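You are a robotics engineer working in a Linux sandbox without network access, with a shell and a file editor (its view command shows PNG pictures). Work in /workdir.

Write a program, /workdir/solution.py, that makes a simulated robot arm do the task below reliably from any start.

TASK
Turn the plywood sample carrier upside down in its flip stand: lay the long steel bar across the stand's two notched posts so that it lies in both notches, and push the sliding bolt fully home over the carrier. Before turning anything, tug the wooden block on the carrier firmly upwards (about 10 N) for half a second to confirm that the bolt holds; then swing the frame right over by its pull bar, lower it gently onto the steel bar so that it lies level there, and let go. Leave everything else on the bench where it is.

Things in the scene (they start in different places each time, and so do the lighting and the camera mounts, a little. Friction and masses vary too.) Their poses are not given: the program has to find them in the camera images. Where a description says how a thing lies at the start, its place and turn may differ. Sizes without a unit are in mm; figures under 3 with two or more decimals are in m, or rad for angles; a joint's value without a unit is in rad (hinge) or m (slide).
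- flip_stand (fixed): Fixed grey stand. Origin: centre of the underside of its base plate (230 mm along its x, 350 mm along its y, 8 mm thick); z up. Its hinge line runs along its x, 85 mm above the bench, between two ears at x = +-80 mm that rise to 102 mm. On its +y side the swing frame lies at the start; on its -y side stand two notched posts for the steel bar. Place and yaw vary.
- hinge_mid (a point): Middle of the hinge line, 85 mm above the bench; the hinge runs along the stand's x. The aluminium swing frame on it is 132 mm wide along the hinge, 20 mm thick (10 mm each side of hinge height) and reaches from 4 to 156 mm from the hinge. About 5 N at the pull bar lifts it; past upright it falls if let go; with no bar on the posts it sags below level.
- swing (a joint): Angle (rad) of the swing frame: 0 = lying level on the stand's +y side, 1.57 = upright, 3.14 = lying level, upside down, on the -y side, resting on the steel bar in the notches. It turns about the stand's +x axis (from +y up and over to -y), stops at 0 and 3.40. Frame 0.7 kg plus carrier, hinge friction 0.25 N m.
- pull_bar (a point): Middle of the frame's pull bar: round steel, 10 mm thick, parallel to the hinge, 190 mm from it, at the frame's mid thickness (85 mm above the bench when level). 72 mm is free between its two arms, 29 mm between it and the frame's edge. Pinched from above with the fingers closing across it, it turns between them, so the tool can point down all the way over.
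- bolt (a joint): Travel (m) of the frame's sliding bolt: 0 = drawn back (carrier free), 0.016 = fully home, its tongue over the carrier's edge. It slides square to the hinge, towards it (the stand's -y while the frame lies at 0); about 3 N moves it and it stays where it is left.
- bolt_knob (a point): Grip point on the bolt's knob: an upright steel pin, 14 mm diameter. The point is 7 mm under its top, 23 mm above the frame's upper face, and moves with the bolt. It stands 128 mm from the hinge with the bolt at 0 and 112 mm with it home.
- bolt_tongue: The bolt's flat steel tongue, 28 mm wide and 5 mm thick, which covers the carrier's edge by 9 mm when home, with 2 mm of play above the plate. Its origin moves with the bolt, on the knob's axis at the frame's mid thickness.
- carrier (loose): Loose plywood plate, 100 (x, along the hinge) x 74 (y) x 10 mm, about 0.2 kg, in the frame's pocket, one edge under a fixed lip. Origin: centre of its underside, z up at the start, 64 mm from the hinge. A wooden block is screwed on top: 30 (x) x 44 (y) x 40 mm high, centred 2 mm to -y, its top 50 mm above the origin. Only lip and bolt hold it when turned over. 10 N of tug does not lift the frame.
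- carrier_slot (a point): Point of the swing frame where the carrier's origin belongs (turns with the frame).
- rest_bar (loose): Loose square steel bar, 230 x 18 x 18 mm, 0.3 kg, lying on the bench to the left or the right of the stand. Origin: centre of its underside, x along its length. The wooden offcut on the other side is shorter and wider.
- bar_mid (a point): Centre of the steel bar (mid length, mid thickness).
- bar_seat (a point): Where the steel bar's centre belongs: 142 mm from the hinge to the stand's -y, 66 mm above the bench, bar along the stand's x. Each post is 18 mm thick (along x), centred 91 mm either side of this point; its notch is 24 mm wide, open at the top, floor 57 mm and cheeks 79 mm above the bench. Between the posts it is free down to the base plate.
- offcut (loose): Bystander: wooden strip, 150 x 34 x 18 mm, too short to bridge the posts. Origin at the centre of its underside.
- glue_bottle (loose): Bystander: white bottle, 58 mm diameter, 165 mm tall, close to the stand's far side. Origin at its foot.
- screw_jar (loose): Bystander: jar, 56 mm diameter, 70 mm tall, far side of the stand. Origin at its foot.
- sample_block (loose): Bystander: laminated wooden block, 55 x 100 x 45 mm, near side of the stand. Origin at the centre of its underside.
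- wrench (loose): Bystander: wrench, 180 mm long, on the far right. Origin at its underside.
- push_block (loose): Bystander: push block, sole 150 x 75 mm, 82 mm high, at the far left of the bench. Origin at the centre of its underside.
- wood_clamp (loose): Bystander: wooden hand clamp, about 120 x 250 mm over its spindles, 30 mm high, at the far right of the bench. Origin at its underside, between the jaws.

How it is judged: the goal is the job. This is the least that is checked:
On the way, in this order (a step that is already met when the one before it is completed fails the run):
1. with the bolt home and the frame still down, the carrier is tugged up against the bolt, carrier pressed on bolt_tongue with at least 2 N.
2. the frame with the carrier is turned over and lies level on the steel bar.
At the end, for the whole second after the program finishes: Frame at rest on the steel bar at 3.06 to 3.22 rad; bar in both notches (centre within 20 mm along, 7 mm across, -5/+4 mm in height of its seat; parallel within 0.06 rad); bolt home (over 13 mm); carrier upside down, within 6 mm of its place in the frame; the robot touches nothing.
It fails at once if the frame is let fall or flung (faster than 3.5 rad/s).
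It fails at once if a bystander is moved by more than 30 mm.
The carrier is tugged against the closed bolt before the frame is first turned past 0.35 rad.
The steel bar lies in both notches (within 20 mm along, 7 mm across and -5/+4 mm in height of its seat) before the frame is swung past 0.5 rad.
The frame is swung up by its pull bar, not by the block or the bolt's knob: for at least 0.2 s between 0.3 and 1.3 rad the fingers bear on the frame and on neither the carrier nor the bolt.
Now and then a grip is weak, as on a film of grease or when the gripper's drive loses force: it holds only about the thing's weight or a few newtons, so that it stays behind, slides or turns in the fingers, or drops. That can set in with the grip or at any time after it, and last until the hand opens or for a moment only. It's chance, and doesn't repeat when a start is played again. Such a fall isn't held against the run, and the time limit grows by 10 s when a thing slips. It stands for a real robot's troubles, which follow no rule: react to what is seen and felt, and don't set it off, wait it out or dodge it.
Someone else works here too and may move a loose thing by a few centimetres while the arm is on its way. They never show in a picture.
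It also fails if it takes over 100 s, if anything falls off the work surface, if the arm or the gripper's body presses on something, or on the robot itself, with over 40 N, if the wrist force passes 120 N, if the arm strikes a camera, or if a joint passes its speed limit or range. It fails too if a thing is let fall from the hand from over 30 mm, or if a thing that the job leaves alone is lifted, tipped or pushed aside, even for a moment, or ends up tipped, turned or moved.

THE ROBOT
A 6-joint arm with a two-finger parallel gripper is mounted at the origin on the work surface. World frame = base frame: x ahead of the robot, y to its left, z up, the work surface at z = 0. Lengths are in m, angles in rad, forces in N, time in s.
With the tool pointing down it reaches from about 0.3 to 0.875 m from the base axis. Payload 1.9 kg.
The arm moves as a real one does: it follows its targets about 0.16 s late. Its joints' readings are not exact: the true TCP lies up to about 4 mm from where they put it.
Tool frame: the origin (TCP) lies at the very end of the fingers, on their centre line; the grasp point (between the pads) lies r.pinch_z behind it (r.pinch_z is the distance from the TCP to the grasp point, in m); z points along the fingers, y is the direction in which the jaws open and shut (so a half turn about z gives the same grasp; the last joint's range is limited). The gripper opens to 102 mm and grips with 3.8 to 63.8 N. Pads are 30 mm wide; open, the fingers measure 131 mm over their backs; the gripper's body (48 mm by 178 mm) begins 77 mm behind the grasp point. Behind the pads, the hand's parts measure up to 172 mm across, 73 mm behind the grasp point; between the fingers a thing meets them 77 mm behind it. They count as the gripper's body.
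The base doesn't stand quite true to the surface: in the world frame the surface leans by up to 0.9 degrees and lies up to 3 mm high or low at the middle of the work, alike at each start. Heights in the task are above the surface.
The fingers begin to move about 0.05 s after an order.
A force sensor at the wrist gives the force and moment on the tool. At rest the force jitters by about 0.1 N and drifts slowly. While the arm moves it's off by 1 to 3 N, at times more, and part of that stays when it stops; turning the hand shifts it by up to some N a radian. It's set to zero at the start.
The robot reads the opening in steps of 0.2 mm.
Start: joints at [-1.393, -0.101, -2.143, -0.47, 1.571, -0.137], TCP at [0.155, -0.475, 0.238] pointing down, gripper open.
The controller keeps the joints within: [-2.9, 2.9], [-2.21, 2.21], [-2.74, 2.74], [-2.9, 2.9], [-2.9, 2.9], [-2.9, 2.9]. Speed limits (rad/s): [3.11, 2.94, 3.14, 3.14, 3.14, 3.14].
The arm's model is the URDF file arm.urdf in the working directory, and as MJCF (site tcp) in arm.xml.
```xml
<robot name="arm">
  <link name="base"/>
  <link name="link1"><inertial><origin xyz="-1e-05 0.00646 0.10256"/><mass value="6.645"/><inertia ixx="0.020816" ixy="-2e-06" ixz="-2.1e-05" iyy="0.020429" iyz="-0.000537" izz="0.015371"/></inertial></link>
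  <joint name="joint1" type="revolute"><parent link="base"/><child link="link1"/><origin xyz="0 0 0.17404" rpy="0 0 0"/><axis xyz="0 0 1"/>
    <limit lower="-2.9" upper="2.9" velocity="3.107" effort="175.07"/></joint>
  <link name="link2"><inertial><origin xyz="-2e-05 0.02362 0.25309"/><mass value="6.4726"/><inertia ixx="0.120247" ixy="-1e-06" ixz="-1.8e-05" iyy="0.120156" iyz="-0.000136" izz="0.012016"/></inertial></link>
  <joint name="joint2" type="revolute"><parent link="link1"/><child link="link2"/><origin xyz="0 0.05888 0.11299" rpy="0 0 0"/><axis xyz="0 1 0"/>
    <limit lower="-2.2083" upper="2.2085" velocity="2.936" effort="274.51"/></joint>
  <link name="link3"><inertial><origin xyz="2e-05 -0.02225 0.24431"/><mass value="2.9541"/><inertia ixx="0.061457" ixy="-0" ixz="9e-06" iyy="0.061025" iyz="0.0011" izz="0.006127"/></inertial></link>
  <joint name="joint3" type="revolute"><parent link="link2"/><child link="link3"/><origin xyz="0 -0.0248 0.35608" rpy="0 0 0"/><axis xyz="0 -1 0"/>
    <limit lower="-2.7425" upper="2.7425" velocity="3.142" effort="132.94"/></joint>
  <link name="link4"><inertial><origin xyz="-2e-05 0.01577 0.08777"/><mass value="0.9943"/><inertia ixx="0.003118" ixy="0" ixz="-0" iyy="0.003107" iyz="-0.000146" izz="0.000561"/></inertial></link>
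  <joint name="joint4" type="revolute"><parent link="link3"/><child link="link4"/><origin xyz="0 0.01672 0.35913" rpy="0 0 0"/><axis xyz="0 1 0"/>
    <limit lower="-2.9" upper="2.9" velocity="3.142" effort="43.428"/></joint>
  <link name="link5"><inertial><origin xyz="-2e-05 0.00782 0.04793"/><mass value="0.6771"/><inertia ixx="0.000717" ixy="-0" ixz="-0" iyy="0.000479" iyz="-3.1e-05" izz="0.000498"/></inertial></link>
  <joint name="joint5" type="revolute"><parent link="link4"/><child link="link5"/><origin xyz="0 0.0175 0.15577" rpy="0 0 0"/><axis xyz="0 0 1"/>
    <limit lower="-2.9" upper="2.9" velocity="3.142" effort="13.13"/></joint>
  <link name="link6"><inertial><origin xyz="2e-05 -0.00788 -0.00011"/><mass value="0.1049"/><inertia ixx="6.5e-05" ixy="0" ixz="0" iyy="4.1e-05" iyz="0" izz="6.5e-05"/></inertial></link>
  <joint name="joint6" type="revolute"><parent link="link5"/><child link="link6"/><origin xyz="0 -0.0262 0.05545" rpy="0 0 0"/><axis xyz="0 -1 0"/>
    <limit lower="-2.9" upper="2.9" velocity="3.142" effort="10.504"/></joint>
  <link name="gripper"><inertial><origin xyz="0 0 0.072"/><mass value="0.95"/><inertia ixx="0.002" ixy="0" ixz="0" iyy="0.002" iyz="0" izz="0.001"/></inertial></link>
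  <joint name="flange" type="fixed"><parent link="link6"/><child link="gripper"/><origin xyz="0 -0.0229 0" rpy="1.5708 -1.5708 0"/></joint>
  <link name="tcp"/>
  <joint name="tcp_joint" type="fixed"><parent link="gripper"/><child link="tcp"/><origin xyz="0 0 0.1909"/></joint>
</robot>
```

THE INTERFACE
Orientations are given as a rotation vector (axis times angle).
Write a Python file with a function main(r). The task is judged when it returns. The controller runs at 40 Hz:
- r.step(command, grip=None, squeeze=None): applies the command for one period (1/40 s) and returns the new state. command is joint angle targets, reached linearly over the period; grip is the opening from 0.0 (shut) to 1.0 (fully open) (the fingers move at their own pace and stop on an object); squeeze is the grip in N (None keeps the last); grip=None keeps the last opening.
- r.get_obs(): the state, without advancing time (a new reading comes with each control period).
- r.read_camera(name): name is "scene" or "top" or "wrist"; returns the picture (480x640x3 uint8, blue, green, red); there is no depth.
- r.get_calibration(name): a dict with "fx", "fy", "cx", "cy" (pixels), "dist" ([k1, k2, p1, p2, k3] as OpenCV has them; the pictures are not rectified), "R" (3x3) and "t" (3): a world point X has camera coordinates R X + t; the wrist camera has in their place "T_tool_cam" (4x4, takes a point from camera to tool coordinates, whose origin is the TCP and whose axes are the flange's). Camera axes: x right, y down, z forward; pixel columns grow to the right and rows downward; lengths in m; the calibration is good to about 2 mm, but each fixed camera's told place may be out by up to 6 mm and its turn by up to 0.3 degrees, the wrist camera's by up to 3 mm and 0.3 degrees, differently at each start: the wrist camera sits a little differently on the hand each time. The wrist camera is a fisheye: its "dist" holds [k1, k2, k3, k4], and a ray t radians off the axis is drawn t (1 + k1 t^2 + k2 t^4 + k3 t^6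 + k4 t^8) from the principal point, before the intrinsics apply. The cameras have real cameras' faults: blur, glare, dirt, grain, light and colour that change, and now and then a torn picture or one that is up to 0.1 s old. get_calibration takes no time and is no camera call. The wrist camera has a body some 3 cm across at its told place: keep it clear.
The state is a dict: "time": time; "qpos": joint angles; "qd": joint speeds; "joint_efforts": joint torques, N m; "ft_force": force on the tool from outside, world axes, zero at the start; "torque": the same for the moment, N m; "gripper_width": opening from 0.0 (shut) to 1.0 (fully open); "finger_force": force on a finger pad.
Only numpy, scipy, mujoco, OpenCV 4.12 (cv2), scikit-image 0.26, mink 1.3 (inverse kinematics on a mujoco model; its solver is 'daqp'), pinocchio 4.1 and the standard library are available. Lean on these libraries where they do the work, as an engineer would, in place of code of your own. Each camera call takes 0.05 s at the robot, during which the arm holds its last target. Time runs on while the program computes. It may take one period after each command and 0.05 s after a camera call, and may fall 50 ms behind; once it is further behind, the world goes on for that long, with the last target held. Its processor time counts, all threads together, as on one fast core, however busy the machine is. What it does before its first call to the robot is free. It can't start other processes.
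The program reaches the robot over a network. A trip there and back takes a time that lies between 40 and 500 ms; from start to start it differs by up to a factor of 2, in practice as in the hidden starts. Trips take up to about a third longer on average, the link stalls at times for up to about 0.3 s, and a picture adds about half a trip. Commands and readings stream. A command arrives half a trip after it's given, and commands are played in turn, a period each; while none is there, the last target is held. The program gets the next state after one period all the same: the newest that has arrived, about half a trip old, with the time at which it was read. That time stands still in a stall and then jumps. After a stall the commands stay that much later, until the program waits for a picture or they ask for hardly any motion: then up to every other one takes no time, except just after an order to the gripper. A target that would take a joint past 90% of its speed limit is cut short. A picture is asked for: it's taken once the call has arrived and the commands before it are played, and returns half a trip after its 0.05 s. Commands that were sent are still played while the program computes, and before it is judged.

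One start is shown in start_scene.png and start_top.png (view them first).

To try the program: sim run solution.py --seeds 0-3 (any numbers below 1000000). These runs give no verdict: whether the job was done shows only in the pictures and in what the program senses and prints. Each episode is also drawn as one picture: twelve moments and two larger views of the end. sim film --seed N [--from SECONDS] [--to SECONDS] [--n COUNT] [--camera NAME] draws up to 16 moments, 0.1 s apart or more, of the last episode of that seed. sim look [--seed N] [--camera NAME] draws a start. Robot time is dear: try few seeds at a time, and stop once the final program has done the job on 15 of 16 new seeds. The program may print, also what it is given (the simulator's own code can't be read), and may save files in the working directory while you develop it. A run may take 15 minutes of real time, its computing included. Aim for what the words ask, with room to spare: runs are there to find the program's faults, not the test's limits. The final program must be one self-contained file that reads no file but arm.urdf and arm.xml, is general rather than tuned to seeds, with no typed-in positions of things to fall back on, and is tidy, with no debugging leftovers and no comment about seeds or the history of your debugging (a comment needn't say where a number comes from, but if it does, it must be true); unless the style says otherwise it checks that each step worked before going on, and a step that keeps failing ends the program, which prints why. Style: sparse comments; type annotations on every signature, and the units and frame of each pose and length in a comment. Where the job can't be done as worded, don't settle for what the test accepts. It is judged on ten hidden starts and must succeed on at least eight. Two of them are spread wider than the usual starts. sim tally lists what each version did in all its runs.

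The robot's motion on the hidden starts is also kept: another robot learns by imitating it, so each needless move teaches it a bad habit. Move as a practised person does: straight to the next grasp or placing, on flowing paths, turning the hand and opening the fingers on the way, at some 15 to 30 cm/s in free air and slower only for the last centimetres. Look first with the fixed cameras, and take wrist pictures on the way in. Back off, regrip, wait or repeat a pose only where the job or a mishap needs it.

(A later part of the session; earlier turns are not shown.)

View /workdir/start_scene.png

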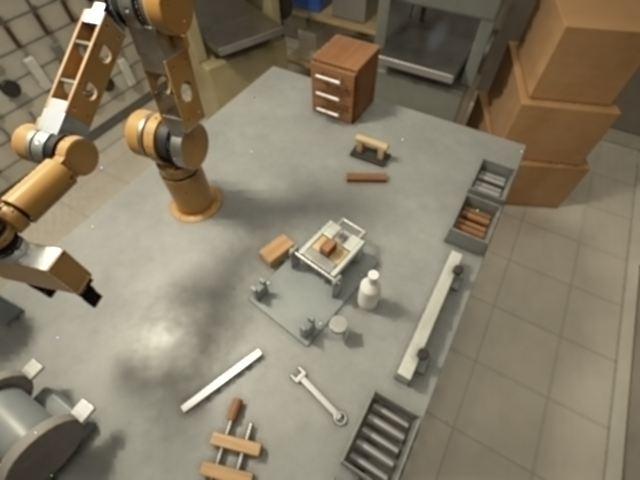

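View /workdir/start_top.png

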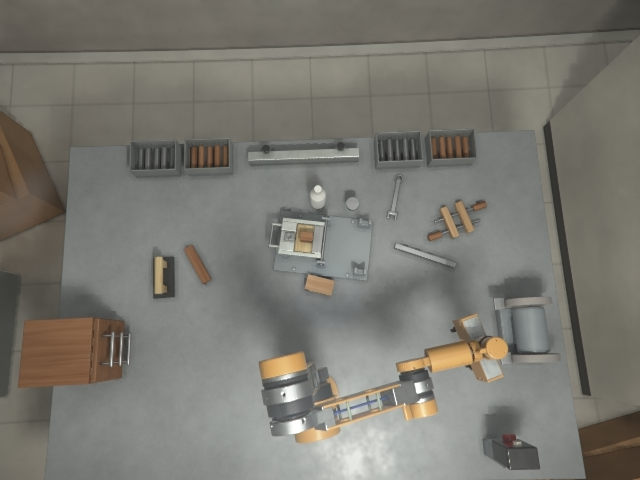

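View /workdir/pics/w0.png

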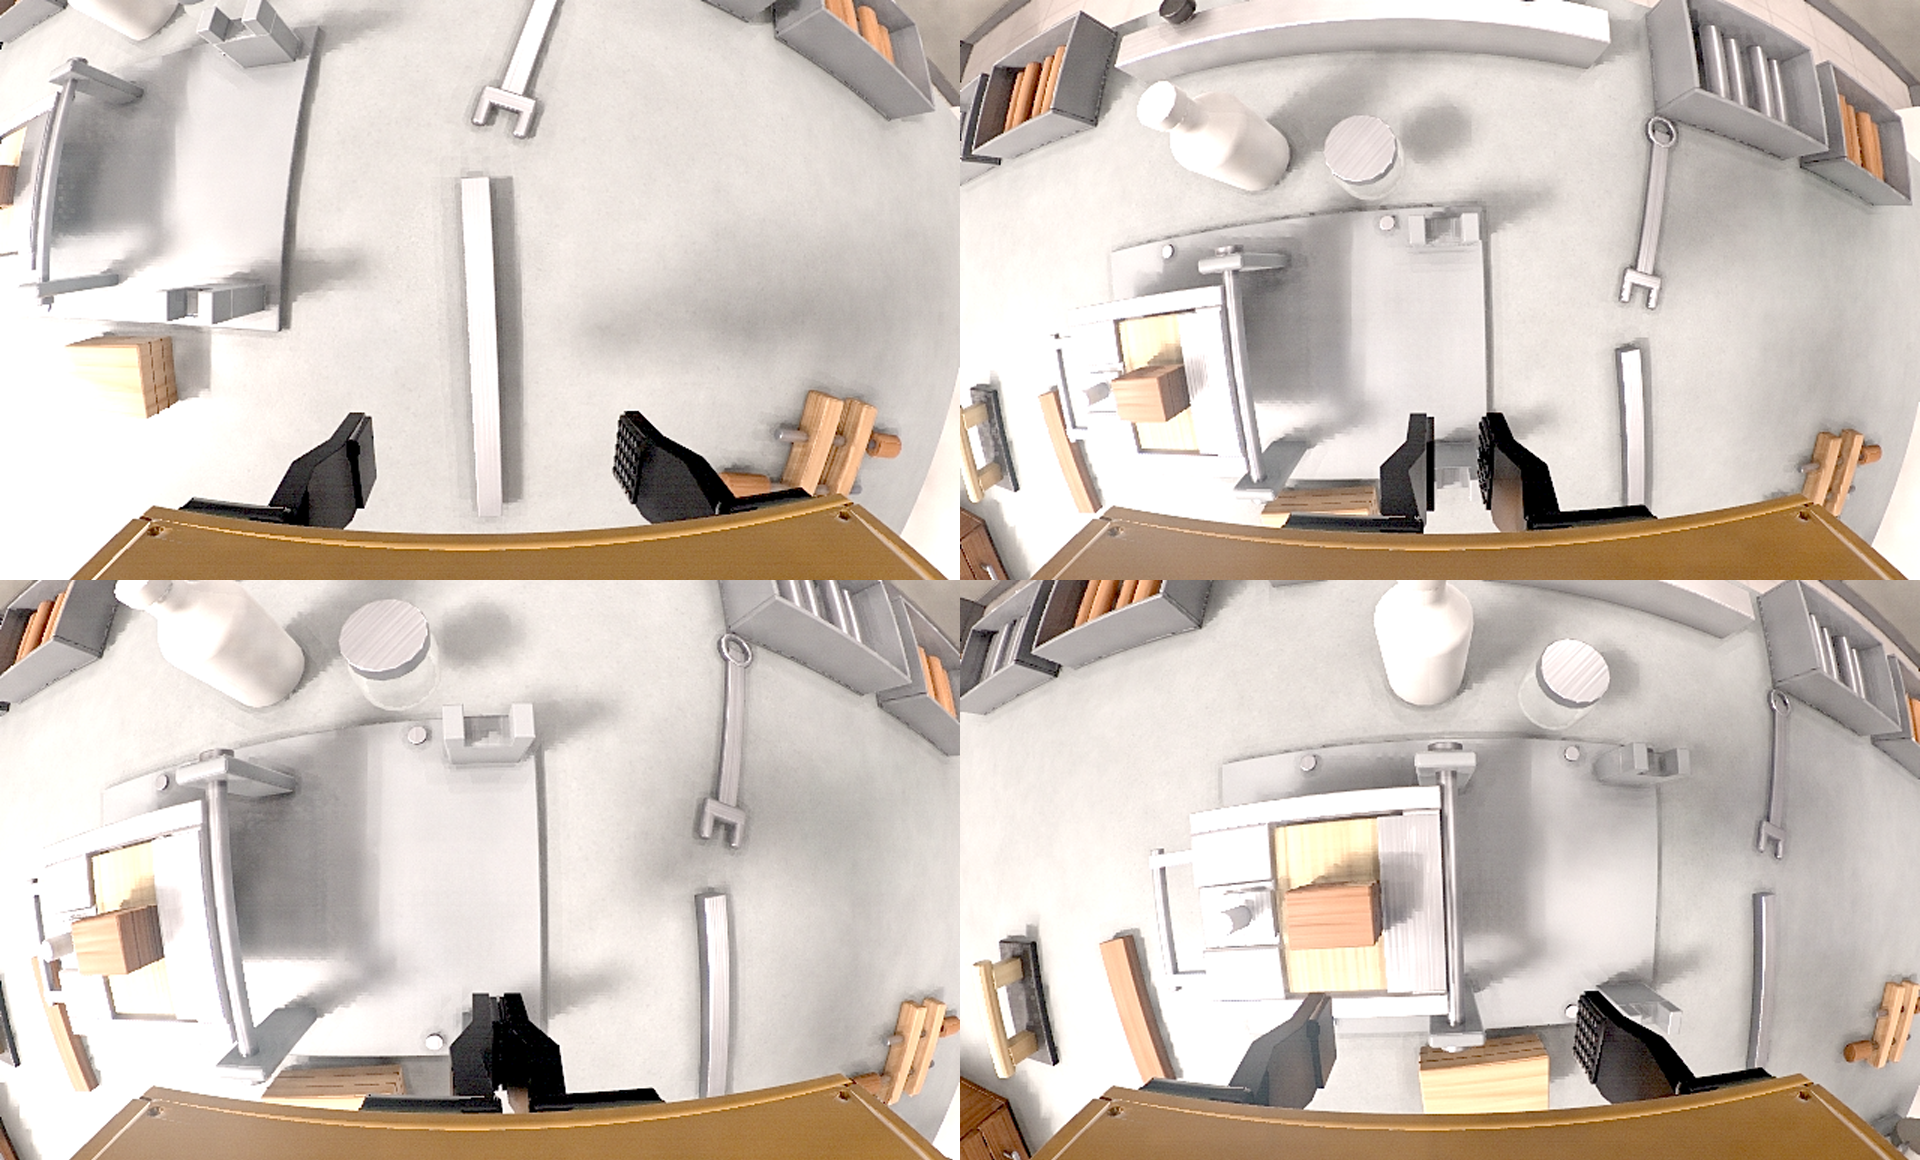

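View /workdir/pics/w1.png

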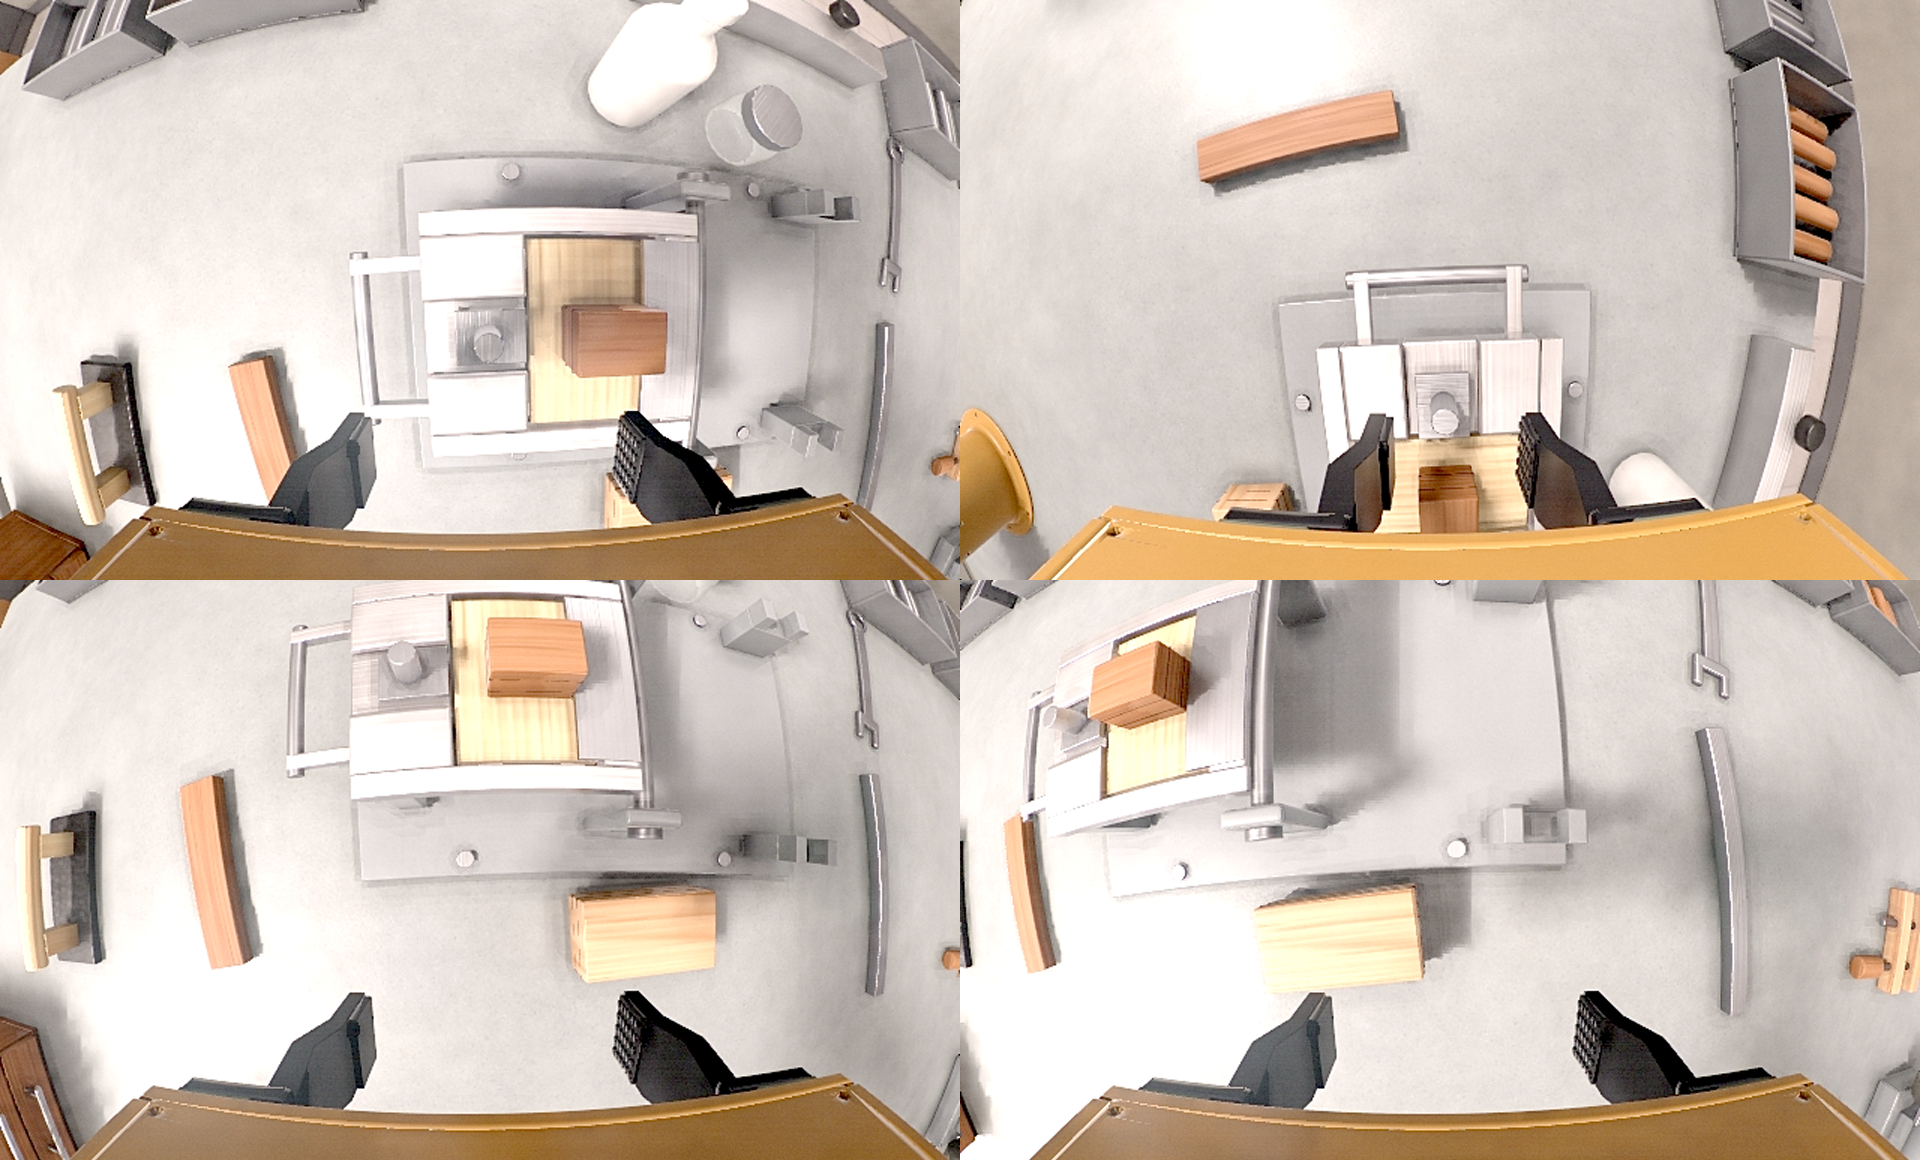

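```bash
cd /workdir; cat > dev/ortho.py <<'E'
import pickle,numpy as np,cv2,sys
from scipy.spatial.transform import Rotation as Ro
c,pics,log=pickle.load(open('data/p1.pkl','rb'))
K=np.array([[c['fx'],0,c['cx']],[0,c['fy'],c['cy']],[0,0,1]])
def crop(i,x0,y0,w,h,f):
    im=pics[i][0][y0:y0+h,x0:x0+w]
    return cv2.resize(im,None,fx=f,fy=f,interpolation=cv2.INTER_CUBIC)
cv2.imwrite('pics/a.png',np.vstack([np.hstack([crop(4,220,90,300,230,3),crop(6,180,0,300,230,3)]),np.hstack([crop(2,80,70,300,270,3),crop(5,170,120,300,270,3)])]))
E
python3 dev/ortho.py
(for s in $(seq 24 79); do for c in top scene; do p=$(sim look --seed $s --camera $c | awk '{print $2}'); mv $p looks/${c}_$s.png; done; done; for s in $(seq 0 23); do p=$(sim look --seed $s --camera wrist | awk '{print $2}'); mv $p looks/wrist_$s.png; done)
python3 -c "
import cv2,numpy as np
ims=[cv2.resize(cv2.imread(f'looks/wrist_{s}.png')[:400],None,fx=.6,fy=.6,interpolation=cv2.INTER_AREA) for s in range(20)]
cv2.imwrite('pics/b.png',np.vstack([np.hstack(ims[i*4:i*4+4]) for i in range(5)]))"
```

View /workdir/pics/a.png

View /workdir/pics/b.png

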